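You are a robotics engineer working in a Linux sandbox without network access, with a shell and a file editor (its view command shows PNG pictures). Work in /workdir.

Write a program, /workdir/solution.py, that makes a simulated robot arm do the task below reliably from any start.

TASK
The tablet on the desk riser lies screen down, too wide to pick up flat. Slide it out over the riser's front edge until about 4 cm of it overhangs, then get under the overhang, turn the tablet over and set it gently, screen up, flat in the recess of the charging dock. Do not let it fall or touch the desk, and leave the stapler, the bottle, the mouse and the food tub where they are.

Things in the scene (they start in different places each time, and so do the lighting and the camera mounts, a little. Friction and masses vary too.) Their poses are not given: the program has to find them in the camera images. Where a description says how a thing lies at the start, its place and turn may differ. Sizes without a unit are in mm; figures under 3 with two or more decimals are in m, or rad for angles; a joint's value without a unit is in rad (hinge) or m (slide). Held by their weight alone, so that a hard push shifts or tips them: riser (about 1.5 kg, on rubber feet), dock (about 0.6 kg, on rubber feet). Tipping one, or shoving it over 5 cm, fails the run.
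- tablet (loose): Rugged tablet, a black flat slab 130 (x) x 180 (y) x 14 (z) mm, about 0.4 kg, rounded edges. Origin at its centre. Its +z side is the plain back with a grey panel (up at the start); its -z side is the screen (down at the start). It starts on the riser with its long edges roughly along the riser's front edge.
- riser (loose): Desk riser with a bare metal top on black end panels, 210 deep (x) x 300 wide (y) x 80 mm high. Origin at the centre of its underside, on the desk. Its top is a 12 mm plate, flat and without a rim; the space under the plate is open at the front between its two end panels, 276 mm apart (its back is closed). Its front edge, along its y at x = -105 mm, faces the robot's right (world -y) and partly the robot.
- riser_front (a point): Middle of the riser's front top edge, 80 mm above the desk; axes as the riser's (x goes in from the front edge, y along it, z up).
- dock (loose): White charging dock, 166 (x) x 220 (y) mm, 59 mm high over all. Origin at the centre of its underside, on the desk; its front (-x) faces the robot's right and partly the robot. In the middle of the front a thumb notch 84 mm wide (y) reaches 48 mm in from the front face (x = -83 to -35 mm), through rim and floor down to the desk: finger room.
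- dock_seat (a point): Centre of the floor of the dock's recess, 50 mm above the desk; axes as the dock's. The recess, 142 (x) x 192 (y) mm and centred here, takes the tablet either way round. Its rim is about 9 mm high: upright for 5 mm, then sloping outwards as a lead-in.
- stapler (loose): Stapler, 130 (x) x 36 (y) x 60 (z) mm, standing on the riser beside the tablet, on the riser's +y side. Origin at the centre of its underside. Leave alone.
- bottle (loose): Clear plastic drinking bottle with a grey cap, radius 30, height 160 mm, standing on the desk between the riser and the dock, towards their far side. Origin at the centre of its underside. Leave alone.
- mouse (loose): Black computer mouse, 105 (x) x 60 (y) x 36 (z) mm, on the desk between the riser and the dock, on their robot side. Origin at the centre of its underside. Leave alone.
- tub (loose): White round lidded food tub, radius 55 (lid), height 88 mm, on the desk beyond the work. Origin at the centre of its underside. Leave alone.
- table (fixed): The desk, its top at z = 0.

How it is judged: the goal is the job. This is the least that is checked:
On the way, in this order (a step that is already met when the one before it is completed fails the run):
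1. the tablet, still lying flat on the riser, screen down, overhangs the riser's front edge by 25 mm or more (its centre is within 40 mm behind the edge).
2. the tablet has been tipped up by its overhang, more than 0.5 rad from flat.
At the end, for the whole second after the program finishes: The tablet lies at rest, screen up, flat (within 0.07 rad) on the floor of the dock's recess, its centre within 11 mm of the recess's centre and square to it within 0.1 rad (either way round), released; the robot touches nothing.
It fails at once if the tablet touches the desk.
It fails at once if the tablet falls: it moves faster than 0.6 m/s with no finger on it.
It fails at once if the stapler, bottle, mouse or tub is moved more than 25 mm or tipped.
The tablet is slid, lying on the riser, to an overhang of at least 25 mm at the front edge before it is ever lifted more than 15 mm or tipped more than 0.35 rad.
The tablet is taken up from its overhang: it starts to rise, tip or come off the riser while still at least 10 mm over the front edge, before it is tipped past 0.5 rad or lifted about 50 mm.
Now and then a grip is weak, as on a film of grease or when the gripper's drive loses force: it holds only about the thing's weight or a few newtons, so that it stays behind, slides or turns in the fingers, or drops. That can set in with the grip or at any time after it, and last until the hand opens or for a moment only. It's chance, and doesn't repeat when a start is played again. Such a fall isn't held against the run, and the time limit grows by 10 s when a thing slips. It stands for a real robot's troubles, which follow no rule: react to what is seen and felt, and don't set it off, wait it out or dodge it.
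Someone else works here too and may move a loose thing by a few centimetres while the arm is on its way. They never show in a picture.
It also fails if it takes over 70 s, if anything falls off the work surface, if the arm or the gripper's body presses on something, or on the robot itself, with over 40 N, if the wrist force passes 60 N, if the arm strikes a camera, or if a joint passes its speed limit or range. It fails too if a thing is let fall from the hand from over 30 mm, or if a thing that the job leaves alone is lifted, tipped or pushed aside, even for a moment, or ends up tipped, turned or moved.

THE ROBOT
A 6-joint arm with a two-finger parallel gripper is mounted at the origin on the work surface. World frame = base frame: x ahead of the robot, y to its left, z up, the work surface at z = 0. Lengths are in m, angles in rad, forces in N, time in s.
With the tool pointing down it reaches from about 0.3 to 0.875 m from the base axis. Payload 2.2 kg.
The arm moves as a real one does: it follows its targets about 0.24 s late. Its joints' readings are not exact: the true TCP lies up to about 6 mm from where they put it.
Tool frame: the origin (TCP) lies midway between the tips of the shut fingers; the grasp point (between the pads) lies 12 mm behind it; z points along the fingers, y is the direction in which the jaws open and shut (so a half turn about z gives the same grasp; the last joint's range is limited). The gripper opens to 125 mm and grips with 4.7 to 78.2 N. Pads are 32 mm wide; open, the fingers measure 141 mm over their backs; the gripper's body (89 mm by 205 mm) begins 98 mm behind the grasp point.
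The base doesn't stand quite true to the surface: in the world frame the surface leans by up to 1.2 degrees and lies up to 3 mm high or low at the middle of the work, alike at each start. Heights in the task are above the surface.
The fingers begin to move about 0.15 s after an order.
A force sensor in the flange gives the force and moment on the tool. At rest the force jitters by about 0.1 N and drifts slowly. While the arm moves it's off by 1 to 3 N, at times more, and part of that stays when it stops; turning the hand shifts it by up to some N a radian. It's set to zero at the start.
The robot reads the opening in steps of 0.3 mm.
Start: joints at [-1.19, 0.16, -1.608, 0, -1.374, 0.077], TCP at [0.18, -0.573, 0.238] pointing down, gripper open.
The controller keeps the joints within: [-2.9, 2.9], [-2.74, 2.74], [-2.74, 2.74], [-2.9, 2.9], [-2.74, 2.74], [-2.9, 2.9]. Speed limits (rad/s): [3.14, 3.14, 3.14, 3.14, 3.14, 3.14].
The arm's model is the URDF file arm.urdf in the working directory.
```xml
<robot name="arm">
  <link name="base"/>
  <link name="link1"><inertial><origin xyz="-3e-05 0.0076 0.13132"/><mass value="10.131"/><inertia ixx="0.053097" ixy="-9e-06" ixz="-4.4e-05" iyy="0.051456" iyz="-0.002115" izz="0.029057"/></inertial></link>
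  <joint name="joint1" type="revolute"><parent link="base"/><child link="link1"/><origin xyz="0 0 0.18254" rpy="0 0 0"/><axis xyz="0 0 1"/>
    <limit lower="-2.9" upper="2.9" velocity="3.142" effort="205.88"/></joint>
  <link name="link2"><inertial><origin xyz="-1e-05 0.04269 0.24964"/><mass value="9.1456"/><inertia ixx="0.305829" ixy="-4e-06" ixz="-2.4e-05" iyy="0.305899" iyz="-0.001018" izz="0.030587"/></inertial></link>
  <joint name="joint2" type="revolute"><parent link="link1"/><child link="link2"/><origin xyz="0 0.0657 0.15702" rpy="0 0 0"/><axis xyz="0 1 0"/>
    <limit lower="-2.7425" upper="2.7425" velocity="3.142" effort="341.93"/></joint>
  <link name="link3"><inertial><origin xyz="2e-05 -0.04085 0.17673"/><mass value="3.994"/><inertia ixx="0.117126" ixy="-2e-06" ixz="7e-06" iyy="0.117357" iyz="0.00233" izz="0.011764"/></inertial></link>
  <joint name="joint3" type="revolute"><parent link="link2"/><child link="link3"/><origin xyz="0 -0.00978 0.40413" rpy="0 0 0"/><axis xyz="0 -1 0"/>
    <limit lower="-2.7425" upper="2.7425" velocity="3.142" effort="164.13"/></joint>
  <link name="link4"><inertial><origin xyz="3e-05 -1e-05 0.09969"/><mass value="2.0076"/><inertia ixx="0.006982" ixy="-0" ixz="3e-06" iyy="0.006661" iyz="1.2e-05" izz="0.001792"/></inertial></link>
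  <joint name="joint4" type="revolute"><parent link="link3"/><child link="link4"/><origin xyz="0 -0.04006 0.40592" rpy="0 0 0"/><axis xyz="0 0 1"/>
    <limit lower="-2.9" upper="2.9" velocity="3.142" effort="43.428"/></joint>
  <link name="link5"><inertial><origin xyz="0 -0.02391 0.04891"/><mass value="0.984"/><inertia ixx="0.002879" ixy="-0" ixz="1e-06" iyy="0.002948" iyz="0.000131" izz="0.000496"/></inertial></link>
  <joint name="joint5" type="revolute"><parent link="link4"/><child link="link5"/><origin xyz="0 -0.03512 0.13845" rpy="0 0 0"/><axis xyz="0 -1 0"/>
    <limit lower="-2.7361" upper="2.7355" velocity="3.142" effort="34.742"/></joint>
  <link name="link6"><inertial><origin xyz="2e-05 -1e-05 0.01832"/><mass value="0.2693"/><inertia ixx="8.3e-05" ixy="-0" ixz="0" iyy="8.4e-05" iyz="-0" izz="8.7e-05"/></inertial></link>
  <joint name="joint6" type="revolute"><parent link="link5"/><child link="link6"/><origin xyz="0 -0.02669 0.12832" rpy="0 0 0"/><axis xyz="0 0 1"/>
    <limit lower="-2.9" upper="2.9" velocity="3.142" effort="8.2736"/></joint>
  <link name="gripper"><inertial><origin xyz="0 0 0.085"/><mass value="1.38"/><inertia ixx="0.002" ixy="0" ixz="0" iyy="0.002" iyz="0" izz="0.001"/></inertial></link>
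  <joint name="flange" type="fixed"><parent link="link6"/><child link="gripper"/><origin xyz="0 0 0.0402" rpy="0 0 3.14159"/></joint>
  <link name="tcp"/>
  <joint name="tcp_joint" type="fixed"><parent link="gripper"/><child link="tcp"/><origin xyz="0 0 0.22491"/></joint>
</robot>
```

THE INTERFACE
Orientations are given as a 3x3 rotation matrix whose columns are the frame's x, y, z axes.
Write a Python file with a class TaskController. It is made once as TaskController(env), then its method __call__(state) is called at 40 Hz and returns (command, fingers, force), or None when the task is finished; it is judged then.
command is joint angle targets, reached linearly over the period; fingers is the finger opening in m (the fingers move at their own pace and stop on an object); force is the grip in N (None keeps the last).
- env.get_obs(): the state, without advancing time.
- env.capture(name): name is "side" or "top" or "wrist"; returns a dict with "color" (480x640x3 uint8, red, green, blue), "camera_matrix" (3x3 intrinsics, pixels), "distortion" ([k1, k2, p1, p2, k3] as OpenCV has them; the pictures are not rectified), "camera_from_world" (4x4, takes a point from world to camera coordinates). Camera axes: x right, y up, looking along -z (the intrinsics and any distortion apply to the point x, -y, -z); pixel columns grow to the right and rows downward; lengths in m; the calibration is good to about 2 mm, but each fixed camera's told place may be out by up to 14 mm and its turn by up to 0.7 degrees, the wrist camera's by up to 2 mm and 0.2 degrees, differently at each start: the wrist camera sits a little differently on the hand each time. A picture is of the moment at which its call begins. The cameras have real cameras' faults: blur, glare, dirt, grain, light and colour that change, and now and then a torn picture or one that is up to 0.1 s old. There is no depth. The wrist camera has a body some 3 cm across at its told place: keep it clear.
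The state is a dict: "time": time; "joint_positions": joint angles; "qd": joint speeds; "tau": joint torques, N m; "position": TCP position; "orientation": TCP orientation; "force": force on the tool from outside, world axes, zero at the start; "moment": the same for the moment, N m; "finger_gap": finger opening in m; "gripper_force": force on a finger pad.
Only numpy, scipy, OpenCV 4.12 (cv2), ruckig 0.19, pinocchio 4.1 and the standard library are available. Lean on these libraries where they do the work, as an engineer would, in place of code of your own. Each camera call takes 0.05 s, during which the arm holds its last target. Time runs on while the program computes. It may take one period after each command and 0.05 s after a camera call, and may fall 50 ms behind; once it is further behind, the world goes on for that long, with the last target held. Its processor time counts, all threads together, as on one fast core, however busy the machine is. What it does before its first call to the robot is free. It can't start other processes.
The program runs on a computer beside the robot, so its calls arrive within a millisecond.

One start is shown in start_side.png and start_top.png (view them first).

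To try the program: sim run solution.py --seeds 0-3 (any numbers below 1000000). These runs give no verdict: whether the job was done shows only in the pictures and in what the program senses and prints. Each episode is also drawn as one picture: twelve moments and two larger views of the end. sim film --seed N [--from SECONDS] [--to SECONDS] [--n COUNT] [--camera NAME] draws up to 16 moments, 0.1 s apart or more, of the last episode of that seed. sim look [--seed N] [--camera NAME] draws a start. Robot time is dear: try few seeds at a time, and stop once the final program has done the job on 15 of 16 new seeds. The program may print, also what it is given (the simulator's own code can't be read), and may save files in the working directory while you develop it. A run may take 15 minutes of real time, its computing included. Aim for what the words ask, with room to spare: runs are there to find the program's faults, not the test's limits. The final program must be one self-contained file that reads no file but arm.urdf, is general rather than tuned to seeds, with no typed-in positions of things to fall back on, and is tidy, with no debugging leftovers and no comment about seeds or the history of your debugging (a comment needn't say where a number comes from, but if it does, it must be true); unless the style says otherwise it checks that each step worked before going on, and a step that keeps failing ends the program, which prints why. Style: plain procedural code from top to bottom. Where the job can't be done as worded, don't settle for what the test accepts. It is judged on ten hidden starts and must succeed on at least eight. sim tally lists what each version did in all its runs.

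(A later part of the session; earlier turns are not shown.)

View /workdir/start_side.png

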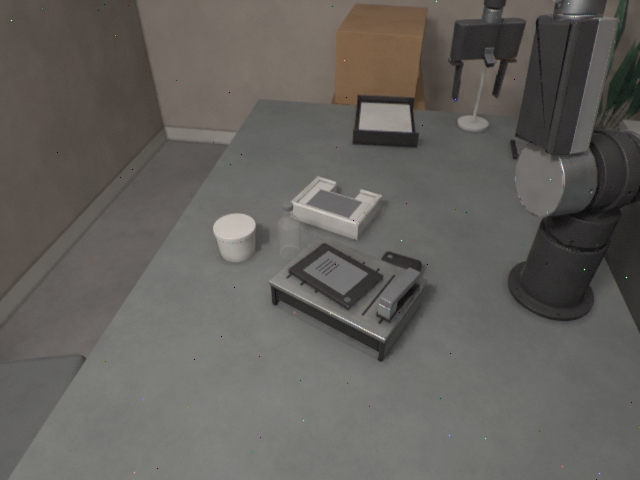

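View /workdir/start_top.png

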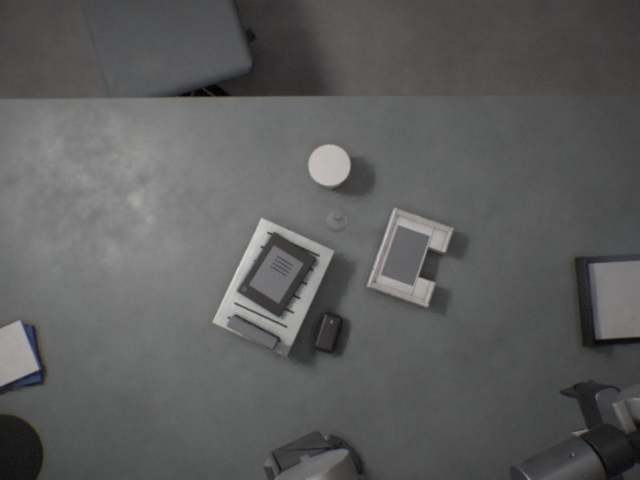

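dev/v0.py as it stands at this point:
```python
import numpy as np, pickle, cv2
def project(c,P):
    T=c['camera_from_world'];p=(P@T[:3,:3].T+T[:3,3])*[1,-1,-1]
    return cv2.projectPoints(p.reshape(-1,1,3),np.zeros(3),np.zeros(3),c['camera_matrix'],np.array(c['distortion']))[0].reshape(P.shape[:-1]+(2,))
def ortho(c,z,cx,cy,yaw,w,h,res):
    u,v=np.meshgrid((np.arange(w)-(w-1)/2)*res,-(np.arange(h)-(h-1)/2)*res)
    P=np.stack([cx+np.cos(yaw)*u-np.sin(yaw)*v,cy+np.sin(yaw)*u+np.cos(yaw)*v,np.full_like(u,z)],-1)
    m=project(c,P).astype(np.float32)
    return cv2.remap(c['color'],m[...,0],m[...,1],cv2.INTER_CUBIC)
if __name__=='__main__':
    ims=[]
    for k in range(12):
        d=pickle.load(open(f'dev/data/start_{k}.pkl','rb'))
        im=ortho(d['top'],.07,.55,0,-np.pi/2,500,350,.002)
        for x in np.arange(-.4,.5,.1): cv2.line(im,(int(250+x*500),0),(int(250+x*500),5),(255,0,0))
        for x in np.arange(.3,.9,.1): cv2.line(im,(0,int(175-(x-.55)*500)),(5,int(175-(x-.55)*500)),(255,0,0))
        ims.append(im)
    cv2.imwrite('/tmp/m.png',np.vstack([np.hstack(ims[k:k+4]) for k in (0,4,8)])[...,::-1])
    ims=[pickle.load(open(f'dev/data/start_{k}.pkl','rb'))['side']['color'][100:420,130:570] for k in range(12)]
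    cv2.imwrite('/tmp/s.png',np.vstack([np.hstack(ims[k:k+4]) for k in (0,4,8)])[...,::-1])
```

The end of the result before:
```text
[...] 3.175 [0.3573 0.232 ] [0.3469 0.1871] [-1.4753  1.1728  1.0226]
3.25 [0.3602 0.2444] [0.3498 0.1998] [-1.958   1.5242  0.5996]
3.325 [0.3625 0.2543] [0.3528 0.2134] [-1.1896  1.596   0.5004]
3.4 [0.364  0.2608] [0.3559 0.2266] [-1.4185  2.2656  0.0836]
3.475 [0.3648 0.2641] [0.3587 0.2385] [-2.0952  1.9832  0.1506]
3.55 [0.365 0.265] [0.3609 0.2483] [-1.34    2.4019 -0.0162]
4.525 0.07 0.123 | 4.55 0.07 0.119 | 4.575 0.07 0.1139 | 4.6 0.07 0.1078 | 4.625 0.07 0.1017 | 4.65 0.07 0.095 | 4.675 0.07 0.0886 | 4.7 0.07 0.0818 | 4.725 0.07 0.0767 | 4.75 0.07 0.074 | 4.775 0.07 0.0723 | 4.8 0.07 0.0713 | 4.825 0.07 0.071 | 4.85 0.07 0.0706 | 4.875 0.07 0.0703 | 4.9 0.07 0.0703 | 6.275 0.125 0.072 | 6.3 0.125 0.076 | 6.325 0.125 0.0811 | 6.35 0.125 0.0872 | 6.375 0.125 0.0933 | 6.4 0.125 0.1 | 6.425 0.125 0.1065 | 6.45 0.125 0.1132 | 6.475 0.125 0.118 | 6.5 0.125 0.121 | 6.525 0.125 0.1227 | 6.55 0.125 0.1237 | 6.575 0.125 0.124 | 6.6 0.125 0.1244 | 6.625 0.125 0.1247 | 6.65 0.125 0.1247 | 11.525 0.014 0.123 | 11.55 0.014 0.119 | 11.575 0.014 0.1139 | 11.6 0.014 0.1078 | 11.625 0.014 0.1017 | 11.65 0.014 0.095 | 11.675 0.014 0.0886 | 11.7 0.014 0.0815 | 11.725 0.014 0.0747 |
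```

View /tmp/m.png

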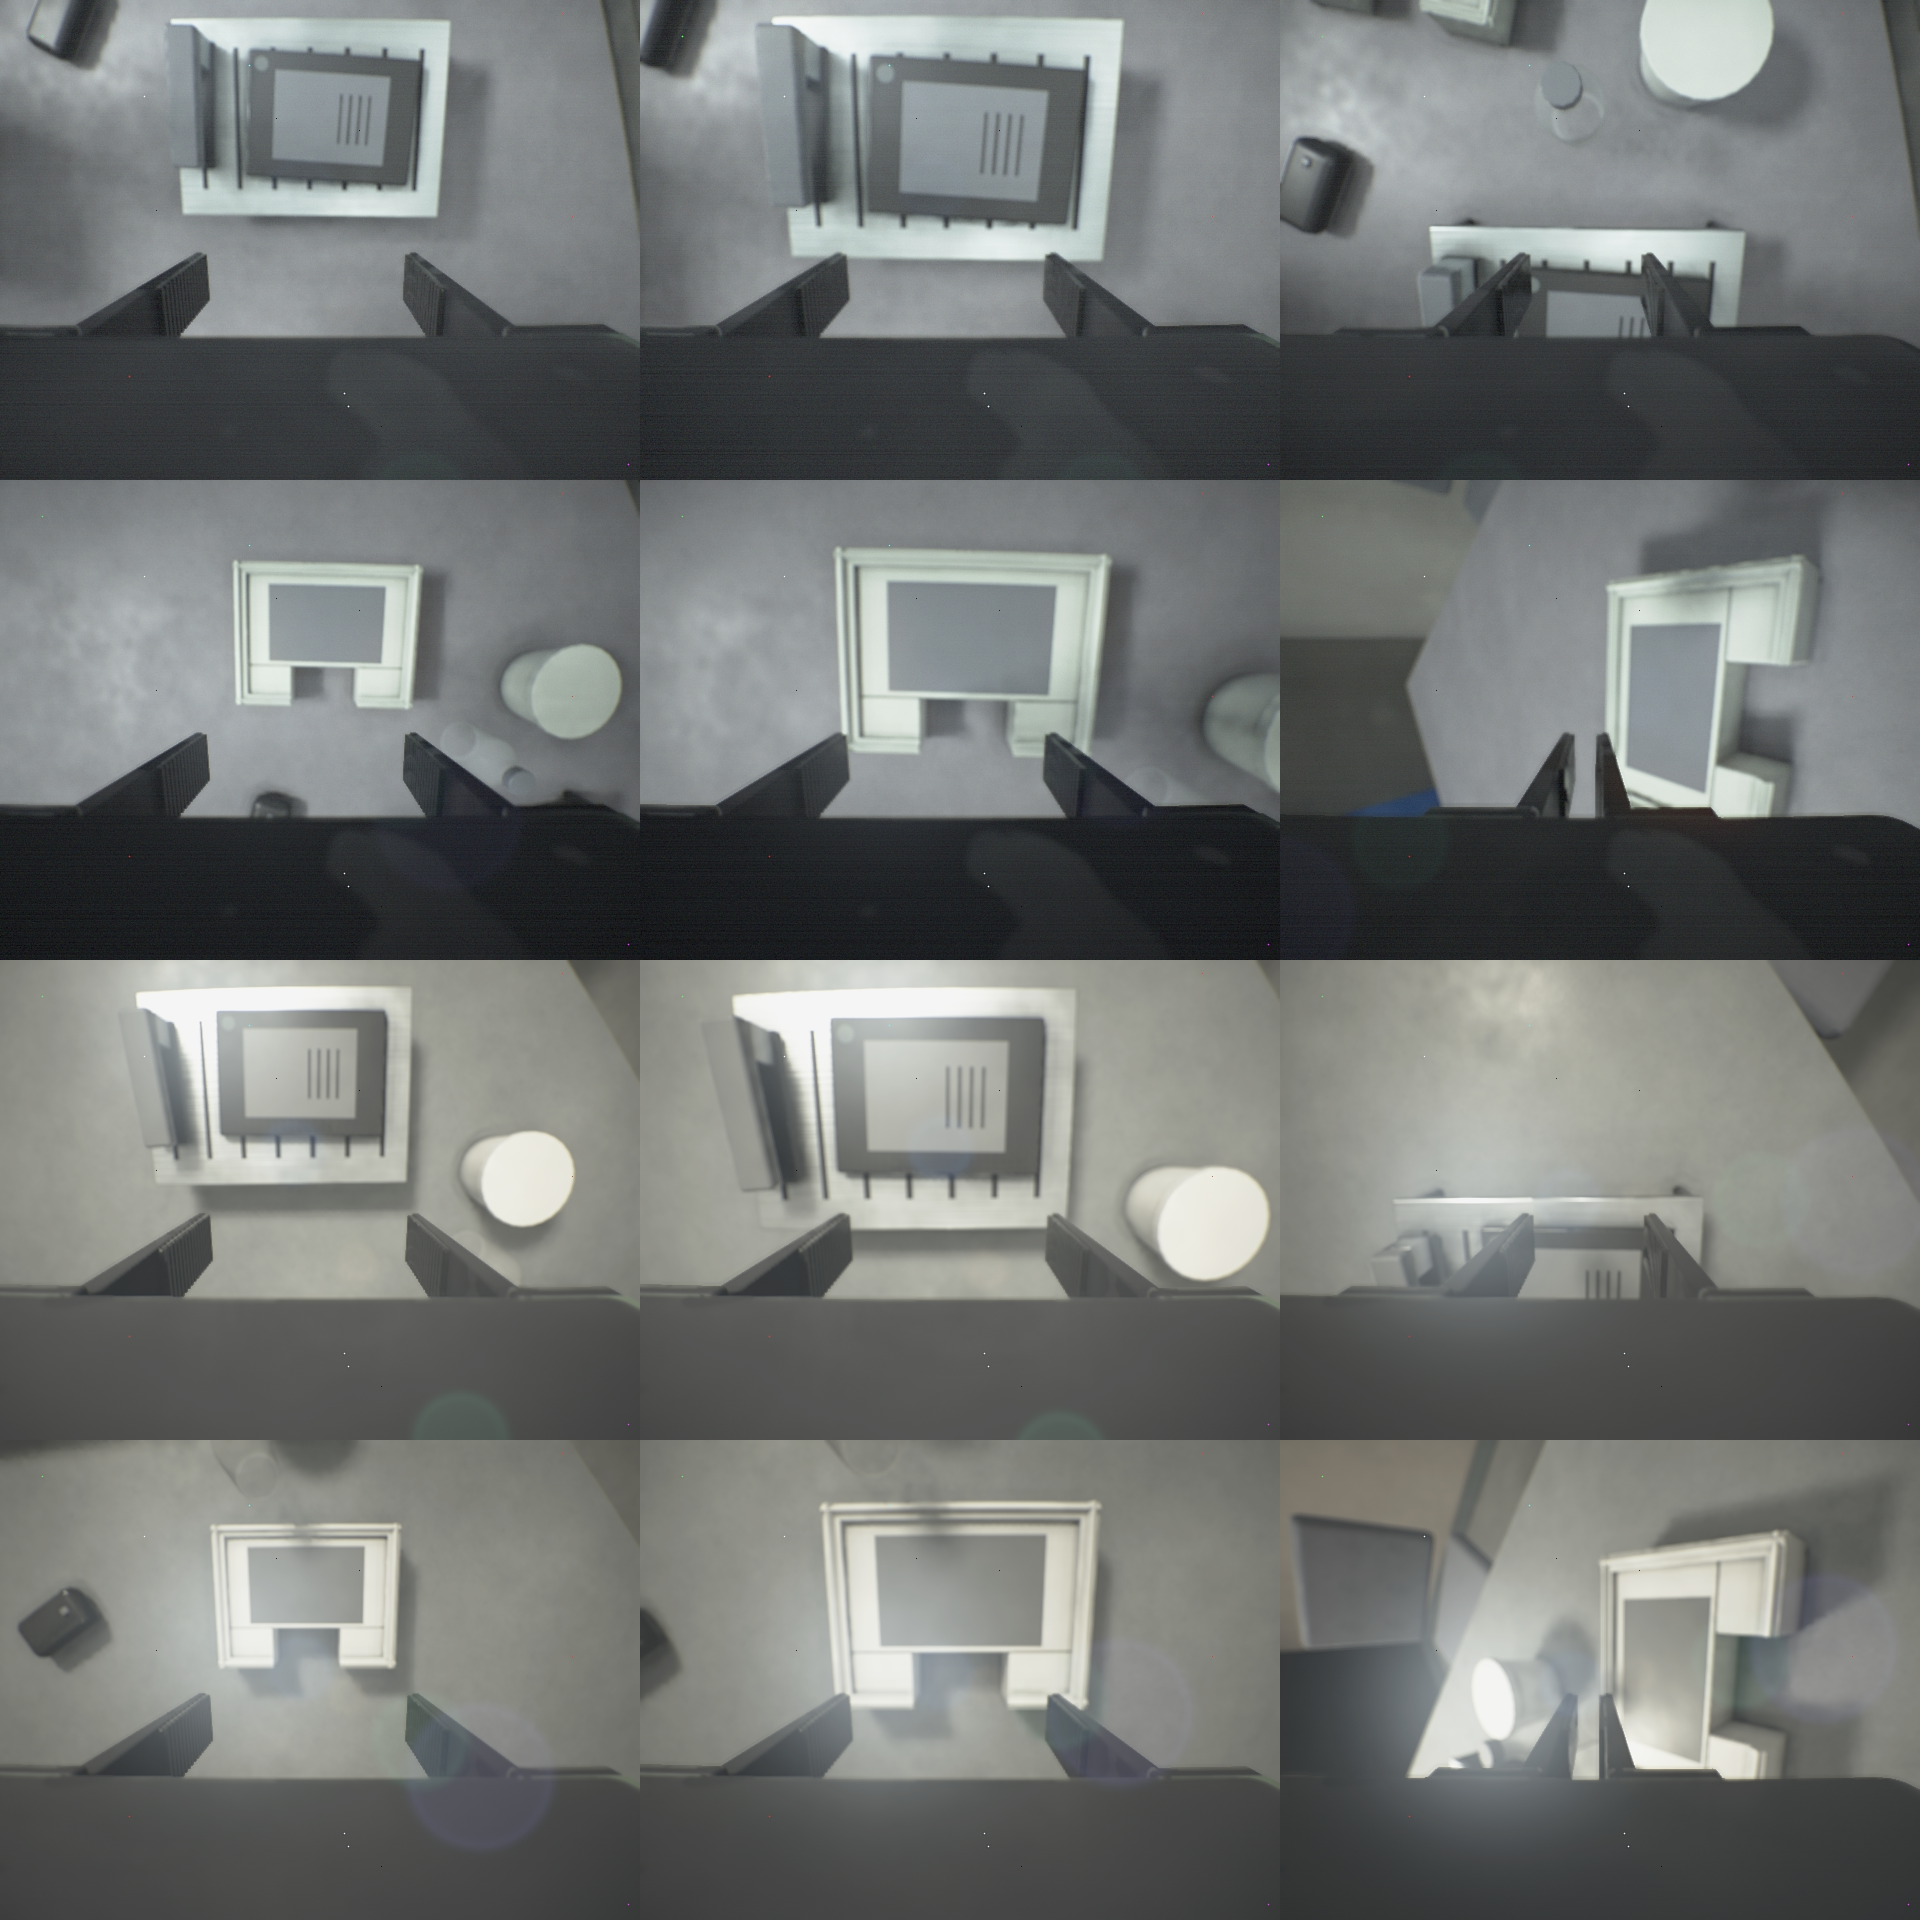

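```bash
cd /workdir; cat > dev/part_head.py <<'E'
"""Slide the tablet over the riser's edge, tip it up, turn it over and lay it in the dock.

The job is a generator (see `job` at the end): every `yield` is one control period.
Poses are pinocchio SE3 in the world frame. A thing's x axis points away from its front.
"""
from types import SimpleNamespace

import cv2
import numpy as np
import pinocchio as pin
import ruckig
from scipy.interpolate import CubicSpline
from scipy.optimize import least_squares

cv2.setNumThreads(1)

PERIOD = 0.025
ARM = pin.buildModelFromUrdf("arm.urdf")
ARM_DATA = ARM.createData()
TCP = ARM.getFrameId("tcp")
JOINT_RANGE = np.array([2.9, 2.74, 2.74, 2.9, 2.74, 2.9])
JOINT_SPEED = np.array([1.1, 1.0, 1.0, 1.5, 1.5, 1.9])

TABLET_SIZE = np.array([0.130, 0.180, 0.014])
WIDTH, LENGTH, THICKNESS = TABLET_SIZE
EDGE_RADIUS = 0.003
RISER_TOP, RISER_FRONT = 0.080, -0.105
DOCK_FLOOR, DOCK_RIM = 0.050, 0.059
OPEN, PAD_WIDTH, BODY_BACK = 0.125, 0.032, 0.110


class Failed(Exception):
    """A step did not work; the message says why."""


# ---------------------------------------------------------------- geometry

def shift(x=0.0, y=0.0, z=0.0):
    return pin.SE3(np.eye(3), np.array([x, y, z], float))


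def turn(axis, angle):
    return pin.SE3(pin.utils.rotate(axis, float(angle)), np.zeros(3))


def carry_points(pose, points):
    return points @ pose.rotation.T + pose.translation


def heading(pose):
    return np.arctan2(pose.rotation[1, 0], pose.rotation[0, 0])


def distance(a, b):
    return np.linalg.norm(a.translation - b.translation)


def angle_between(a, b):
    return np.linalg.norm(pin.log3(a.rotation.T @ b.rotation))


def box_corners(xs, ys, zs):
    return np.array([(x, y, z) for x in xs for y in ys for z in zs], float)


E
cat > dev/part_vision.py <<'E'
# ---------------------------------------------------------------- vision
# A thing's look is a list of straight edges in its own frame:
# (axis across the edge, place on that axis, from, to, height, brighter side, kind).
# A "print" edge is flat, a "wall" edge tops a wall that falls away on its darker
# side, and a "slab" edge is one side of the tablet's rounded outline.

def rectangle(x0, x1, y0, y1, z, inside, kind):
    return [(0, x0, y0, y1, z, inside, kind), (0, x1, y0, y1, z, -inside, kind),
            (1, y0, x0, x1, z, inside, kind), (1, y1, x0, x1, z, -inside, kind)]


OUTLINE = rectangle(-WIDTH / 2, WIDTH / 2, -LENGTH / 2, LENGTH / 2, 0.0, -1, "slab")
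TABLET_BACK = OUTLINE + rectangle(-0.045, 0.045, -0.060, 0.060, THICKNESS / 2, 1, "print")
RISER = rectangle(-0.105, 0.105, -0.150, 0.150, RISER_TOP, 1, "wall") + [
    (1, y + side * 0.003, -0.075, 0.075, RISER_TOP, side, "print")
    for y in np.linspace(-0.12, 0.12, 7) for side in (-1, 1)]
DOCK_RIM_EDGES = [
    (0, 0.083, -0.110, 0.110, DOCK_RIM, -1, "wall"),
    (0, -0.083, -0.110, -0.042, DOCK_RIM, 1, "wall"),
    (0, -0.083, 0.042, 0.110, DOCK_RIM, 1, "wall"),
    (1, -0.110, -0.083, 0.083, DOCK_RIM, 1, "wall"),
    (1, 0.110, -0.083, 0.083, DOCK_RIM, -1, "wall")]
DOCK = DOCK_RIM_EDGES + rectangle(-0.031, 0.056, -0.069, 0.069, DOCK_FLOOR, -1, "print") + [
    (1, side * 0.042, -0.071, -0.035, DOCK_FLOOR, side, "wall") for side in (-1, 1)]


def project(view, points):
    pixels = carry_points(view.from_world, points) @ view.matrix.T
    return pixels[..., :2] / np.maximum(pixels[..., 2:], 1e-3)


def cover(view, pose, corners):
    """Mark the part of the picture that a convex body hides."""
    pixels = np.clip(project(view, carry_points(pose, corners)), -5000, 5000)
    hull = cv2.convexHull(pixels.astype(np.int32))
    cv2.fillConvexPoly(view.free, hull, 0)
    cv2.polylines(view.free, [hull], True, 0, 5)


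def take_view(bot, name):
    """Take a rectified grey picture, with the hand masked out."""
    shot = bot.env.capture(name)
    matrix = np.array(shot["camera_matrix"], float)
    grey = cv2.cvtColor(shot["color"], cv2.COLOR_RGB2GRAY).astype(np.float32)
    grey = cv2.undistort(grey, matrix, np.array(shot["distortion"], float))
    from_world = turn("x", np.pi) * pin.SE3(np.array(shot["camera_from_world"], float))
    view = SimpleNamespace(grey=cv2.GaussianBlur(grey, (0, 0), 0.8), matrix=matrix,
                           from_world=from_world, free=np.zeros(grey.shape, np.uint8))
    view.free[6:-6, 6:-6] = 1
    hand, jaw = hand_pose(bot), bot.state["finger_gap"] / 2
    for side in (-1, 1):
        cover(view, hand, np.vstack([
            box_corners((-0.017, 0.017), (side * jaw, side * (jaw + 0.008)), (0.001,)),
            box_corners((-0.019, 0.019), (side * jaw, side * (jaw + 0.020)), (-BODY_BACK,))]))
    if name == "wrist":
        view.free[322:] = 0
    else:
        cover(view, hand, box_corners((-0.045, 0.045), (-0.103, 0.103), (-BODY_BACK, -0.2)))
        cover(view, hand, box_corners((-0.045, 0.045), (-0.045, 0.045), (-0.2, -0.42)))
    return view


def edge_points(view, look, pose):
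    """Points on the edges that show from this view, with each edge's direction and bright side."""
    eye = (view.from_world * pose).inverse().translation
    points, alongs, brights = [], [], []
    for axis, place, start, end, height, bright, kind in look:
        across, along = np.eye(3)[axis], np.eye(3)[1 - axis]
        base, to_bright = across * place + [0, 0, height], across * bright
        if kind == "wall" and (place - eye[axis]) * bright > 0.03 * (eye[2] - height):
            continue
        if kind == "slab":
            to_bright = np.cross(along, eye - base)
            to_bright *= np.sign(to_bright[axis] * bright) / np.linalg.norm(to_bright)
            base = base + EDGE_RADIUS * (to_bright - across * bright)
            base[2] += np.sign(to_bright[2]) * (THICKNESS / 2 - EDGE_RADIUS)
        steps = np.arange(start + 0.006, end - 0.005, 0.004)[:, None]
        points.append(base + steps * along)
        alongs.append(np.tile(along, (len(steps), 1)))
        brights.append(np.tile(to_bright, (len(steps), 1)))
    return np.vstack(points), np.vstack(alongs), np.vstack(brights)


def sample(image, pixels):
    return cv2.remap(image, pixels.astype(np.float32), None, cv2.INTER_LINEAR)


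def search(view, look, around, reach, turns):
    """Coarse search for a thing lying in the plane of `around`, within `reach` of it."""
    step, border = 0.003, 56
    span = int(reach / step)
    size = 2 * (span + border) + 1
    height = look[-1][4]
    log_grey = np.log(view.grey + 10)
    eye = (view.from_world * around).inverse().translation
    best = (-np.inf, around)
    for angle in turns:
        frame = around * turn("z", angle)
        corner = view.from_world * frame * shift(-(size // 2) * step, -(size // 2) * step, height)
        warp = view.matrix @ np.c_[corner.rotation[:, :2] * step, corner.translation]
        flags = cv2.WARP_INVERSE_MAP | cv2.INTER_LINEAR
        flat = cv2.GaussianBlur(cv2.warpPerspective(log_grey, warp, (size, size), flags=flags), (0, 0), 0.8)
        free = cv2.warpPerspective(view.free, warp, (size, size), flags=flags)
        dx, dy = cv2.Sobel(flat, -1, 1, 0, scale=1 / 8), cv2.Sobel(flat, -1, 0, 1, scale=1 / 8)
        weight = free / (cv2.magnitude(dx, dy) + 0.02)
        sums = [np.cumsum(dx * weight, 0), np.cumsum(dy * weight, 1).T]
        eye_xy = turn("z", -angle).act(eye)[:2]
        score = np.zeros((2 * span + 1, 2 * span + 1), np.float32)
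        for axis, place, start, end, z, bright, _ in look:
            foot = eye_xy[[axis, 1 - axis, 1 - axis]]
            in_plane = foot + (np.array([place, start, end]) - foot) * (eye[2] - height) / (eye[2] - z)
            at, low, high = np.round(in_plane / step).astype(int) + border
            strip = sums[axis][:, at:at + len(score)]
            total = strip[high:high + len(score)] - strip[low:low + len(score)]
            score += bright * (total.T if axis else total)
        _, peak, _, (column, row) = cv2.minMaxLoc(score)
        if peak > best[0]:
            best = (peak, frame * shift((column - span) * step, (row - span) * step))
    return best[1]


def match_edges(view, look, pose, window):
    """Find, for each visible edge point, the nearby step in brightness."""
    points, alongs, brights = edge_points(view, look, pose)
    pixels = project(view, carry_points(pose, points))
    tangents = project(view, carry_points(pose, points + 0.001 * alongs)) - pixels
    tangents /= np.linalg.norm(tangents, axis=1, keepdims=True)
    normals = tangents[:, ::-1] * [1, -1]
    to_bright = project(view, carry_points(pose, points + 0.001 * brights)) - pixels
    normals *= np.sign(np.sum(normals * to_bright, 1))[:, None]
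    offsets = np.arange(-window - 1, window + 1.1, 0.5)
    lines = pixels[:, None] + offsets[:, None] * normals[:, None]
    profile = np.mean([sample(view.grey, lines + k * tangents[:, None]) for k in (-1, 0, 1)], 0)
    slope = np.gradient(profile, 0.5, axis=1)
    rows, peak = np.arange(len(points)), np.argmax(slope[:, 1:-1], 1) + 1
    before, top, after = slope[rows, peak - 1], slope[rows, peak], slope[rows, peak + 1]
    offset = offsets[peak] + 0.25 * (after - before) / np.maximum(2 * top - before - after, 1e-6)
    visible = sample(view.free, lines).min(1) > 0
    found = visible & (top >= np.maximum(before, after)) & (top > 0.6 + 0.008 * profile.mean(1))
    target = np.sum(pixels * normals, 1) + offset
    return points[found], normals[found], target[found], np.count_nonzero(visible)


def refine(view, look, guess, spread):
    """Fit a pose to the edges. `spread` says how far it may stray from the guess along and
    about its own axes. Returns the pose and the share of visible edge points that agree."""
    def moved(x):
        return guess * pin.SE3(pin.exp3(x[3:6] * spread[3:]), x[:3] * spread[:3])

    def misses(x):
        # x[6] is the distance by which blur and glare spread bright areas into dark ones.
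        return np.sum(project(view, carry_points(moved(x), points)) * normals, 1) - target - 0.3 * x[6]

    def costs(x):
        miss = misses(x) / (0.25 * window)
        return np.r_[0.7 * np.sign(miss) * np.sqrt(np.log1p(miss ** 2)), x]

    x = np.zeros(7)
    for window in (5, 3, 2):
        points, normals, target, visible = match_edges(view, look, moved(x), window)
        if len(points) < 25:
            return guess, 0.0
        x = least_squares(costs, x, method="lm", xtol=1e-3, ftol=1e-4).x
    return moved(x), np.count_nonzero(np.abs(misses(x)) < 1.0) / visible


E
cat > dev/t1.py <<'E'
exec(open('dev/part_head.py').read());exec(open('dev/part_vision.py').read())
import pickle,time
np.set_printoptions(precision=4,suppress=True,linewidth=170)
def hand_pose(bot): return pin.SE3(bot.state['orientation'],bot.state['position'])
def mk(c,s,name):
    return take_view(SimpleNamespace(env=SimpleNamespace(capture=lambda n:c[n]),state=s),name)
def show(p): return np.r_[p.translation,pin.rpy.matrixToRpy(p.rotation)]
FREE=np.array([.02,.02,.005,.012,.012,.1]);FLAT=np.array([.02,.02,0,0,0,.1])
def draw(view,look,pose,im):
    for p in project(view,carry_points(pose,edge_points(view,look,pose)[0])): cv2.circle(im,tuple((p*2+.5).round().astype(int).tolist()),1,(0,0,255),-1)
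def peredge(view,look,pose):
    o=[]
    for e in look:
        try: pts,n,t,v=match_edges(view,[e],pose,3)
        except ValueError: o.append(np.nan);continue
        if len(pts)<4:o.append(np.nan);continue
        a=np.sum(project(view,carry_points(pose,pts))*n,1);b=np.sum(project(view,carry_points(pose,pts+np.eye(3)[e[0]]*.001))*n,1)
        o.append(np.median((t-a)/(b-a)))
    return np.round(o,1)
if __name__=='__main__':
  ims=[]
  for f in ('p1_-196','p1_265'):
    log,caps=pickle.load(open(f'dev/data/{f}.pkl','rb'))
    P={}
    for k,name,look,z in ((7,'tab',TABLET_BACK,.087),(7,'ris',RISER,0),(7,'dock',DOCK,0)):
        if name!='dock' and f=='p1_-196' :k=7
        v=mk(*caps[k],'top');t=time.time()
        p=search(v,look,shift(.55,0,z)*turn('z',1.05),.45,np.radians(np.arange(-30,31,3)));t1=time.time()
        P[name],sc=refine(v,look,p,FLAT);print(name,'top',show(P[name]),sc,t1-t,time.time()-t1)
    for k in (0,1,2,3,4,5,6,7):
        v=mk(*caps[k],'wrist');im=cv2.resize(cv2.cvtColor((v.grey*(.6+.4*v.free)).astype(np.uint8),cv2.COLOR_GRAY2BGR),None,fx=2,fy=2)
        for name,look in ((('tab',TABLET_BACK),('ris',RISER)) if k<3 else (('dock',DOCK),)):
            t=time.time()
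            p=search(v,look,P[name],.06,np.radians(np.arange(-10,11,2)))
            p,sc=refine(v,look,p,FREE);print(k,name,show(p),round(sc,2),round(time.time()-t,3),peredge(v,look,p)[:11])
            draw(v,look,p,im)
            if name=='tab':cover(v,p,box_corners(*[(-s/2,s/2) for s in TABLET_SIZE]))
        if k in(1,2,7): ims.append(im[:680,200:1000])
  cv2.imwrite('/tmp/m.png',np.vstack([np.hstack(ims[:3]),np.hstack(ims[3:])]))
E
python3 dev/t1.py
```

View /tmp/m.png

```text
tab top [ 0.6147 -0.2023  0.087   0.     -0.      1.1756] 0.8512396694214877 0.29625463485717773 0.03753781318664551
ris top [ 0.5938 -0.1955  0.      0.     -0.      1.2302] 0.6014598540145986 0.30031871795654297 0.04416012763977051
dock top [ 0.5571  0.2295  0.      0.     -0.      1.0062] 0.9556962025316456 0.27082109451293945 0.038285017013549805
0 tab [ 0.6306 -0.2192  0.0874 -0.0112  0.0011  1.1748] 0.67 0.094 [-1.  -0.3  0.4 -2.4 -0.2  0.3 -0.3  0.4]
0 ris [ 0.6103 -0.213  -0.0027 -0.0081  0.0065  1.2272] 0.71 0.077 [ 0.2 -0.2  0.2 -0.1 -0.2  nan  nan  nan  nan  nan  nan]
1 tab [ 0.63   -0.2194  0.0873 -0.0035  0.0024  1.1757] 0.72 0.074 [ 0.1 -0.3  0.5 -1.6 -0.2  0.3 -0.4  0.4]
1 ris [ 0.6098 -0.213  -0.0024 -0.0092  0.0029  1.2252] 0.68 0.083 [ 0.4 -0.4  0.1 -0.1 -0.1  nan  nan  nan  nan  nan  nan]
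2 tab [ 0.6527 -0.1614  0.0955 -0.0002  0.0011  1.2239] 0.37 0.074 [ nan  nan -0.1  nan  nan -0.1  nan -0. ]
2 ris [ 0.6076 -0.2132 -0.0027 -0.0002  0.0004  1.2276] 0.68 0.072 [nan nan  0. -0. nan nan nan nan nan nan nan]
3 dock [ 0.5685  0.2151 -0.0097 -0.0001  0.0112  1.0066] 0.69 0.087 [ 0.1 -1.8 -1.5 -0.1  0.1  0.5  nan -3.5  0.1  nan  nan]
4 dock [ 0.5681  0.2136 -0.0056  0.0148  0.0301  1.0117] 0.69 0.087 [-0.4 -1.9 -0.1  0.6 -0.6 -0.1  nan -2.5  0.9  nan  nan]
5 dock [ 0.5686  0.2151 -0.01   -0.0023  0.0111  1.0056] 0.69 0.084 [ 0.1 -1.8 -1.7 -0.2  0.1  0.5  nan -3.7  0.1  nan  nan]
6 dock [ 0.5713  0.2194 -0.0094 -0.0136 -0.0006  0.9958] 0.84 0.082 [-2.4  nan  nan  1.4  2.2 -1.6  2.4 -2.4  1.6 -1.1  nan]
7 dock [ 0.5698  0.2141 -0.0025 -0.002   0.025   1.0006] 0.67 0.093 [-1.7  nan  nan  0.4  nan -0.8  3.1 -0.8  1.   0.4  nan]
tab top [ 0.6686  0.2601  0.087   0.     -0.      0.8646] 0.7107438016528925 0.24752020835876465 0.04683995246887207
ris top [ 0.6379  0.267   0.      0.     -0.      0.8832] 0.6153846153846154 0.2864186763763428 0.04367351531982422
dock top [ 0.6634 -0.2338  0.      0.     -0.      0.8255] 0.9885714285714285 0.2377312183380127 0.022186279296875
0 tab [ 0.6531  0.2595  0.0846 -0.0313  0.0266  0.8624] 0.74 0.062 [-1.1 -0.4 -2.9 -0.5 -0.2  0.8 -0.2  0.3]
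0 ris [ 0.6221  0.2668 -0.0043  0.0057  0.0056  0.8828] 0.71 0.052 [-0.6  0.5 -0.5 -2.4  nan -1.3  0.  -0.8  0.  -0.2  0.5]
1 tab [ 0.6525  0.2594  0.0845 -0.0236  0.027   0.8645] 0.7 0.059 [ nan -0.5 -2.6 -0.4 -0.5  0.5 -0.5  0.4]
1 ris [ 0.6216  0.2664 -0.0043  0.0035  0.0095  0.8825] 0.63 0.054 [-0.6  0.5 -0.5  nan  nan  nan  nan  nan  0.4 -0.7  0.5]
2 tab [0.6468 0.2629 0.0821 0.0008 0.0035 0.8554] 0.92 0.043 [ nan -0.5  nan  nan  nan  0.5  nan  nan]
2 ris [ 0.6229  0.2677  0.      0.     -0.      0.8832] 0.0 0.024 [nan nan 2.4 nan nan nan nan nan nan nan nan]
3 dock [ 0.6352 -0.2228 -0.0026  0.0104  0.0123  0.8316] 0.73 0.052 [-0.6  0.7  0.2  0.5 -0.4  1.1  3.4 -0.9  0.6  nan  nan]
4 dock [ 0.6514 -0.2325 -0.0015 -0.0097 -0.0009  0.8231] 0.65 0.072 [-0.7  2.4  1.7  0.9 -0.6  1.3  nan -1.1  0.8  nan  nan]
5 dock [ 0.6518 -0.232  -0.0018  0.0101  0.0069  0.8282] 0.71 0.042 [-0.5  0.8  0.5  0.5 -0.2  1.6  4.  -0.9  0.4  nan  nan]
6 dock [ 0.6485 -0.2303 -0.0007  0.0029  0.0268  0.824 ] 0.79 0.047 [-0.7  nan  nan  0.1 -0.2 -0.3  3.3 -0.2  0.4  0.6  nan]
7 dock [ 0.6489 -0.231   0.0003 -0.006   0.0161  0.8178] 0.8 0.048 [-1.   nan  nan  0.3  nan -0.4  2.4 -0.3  0.3 -0.   nan]
```

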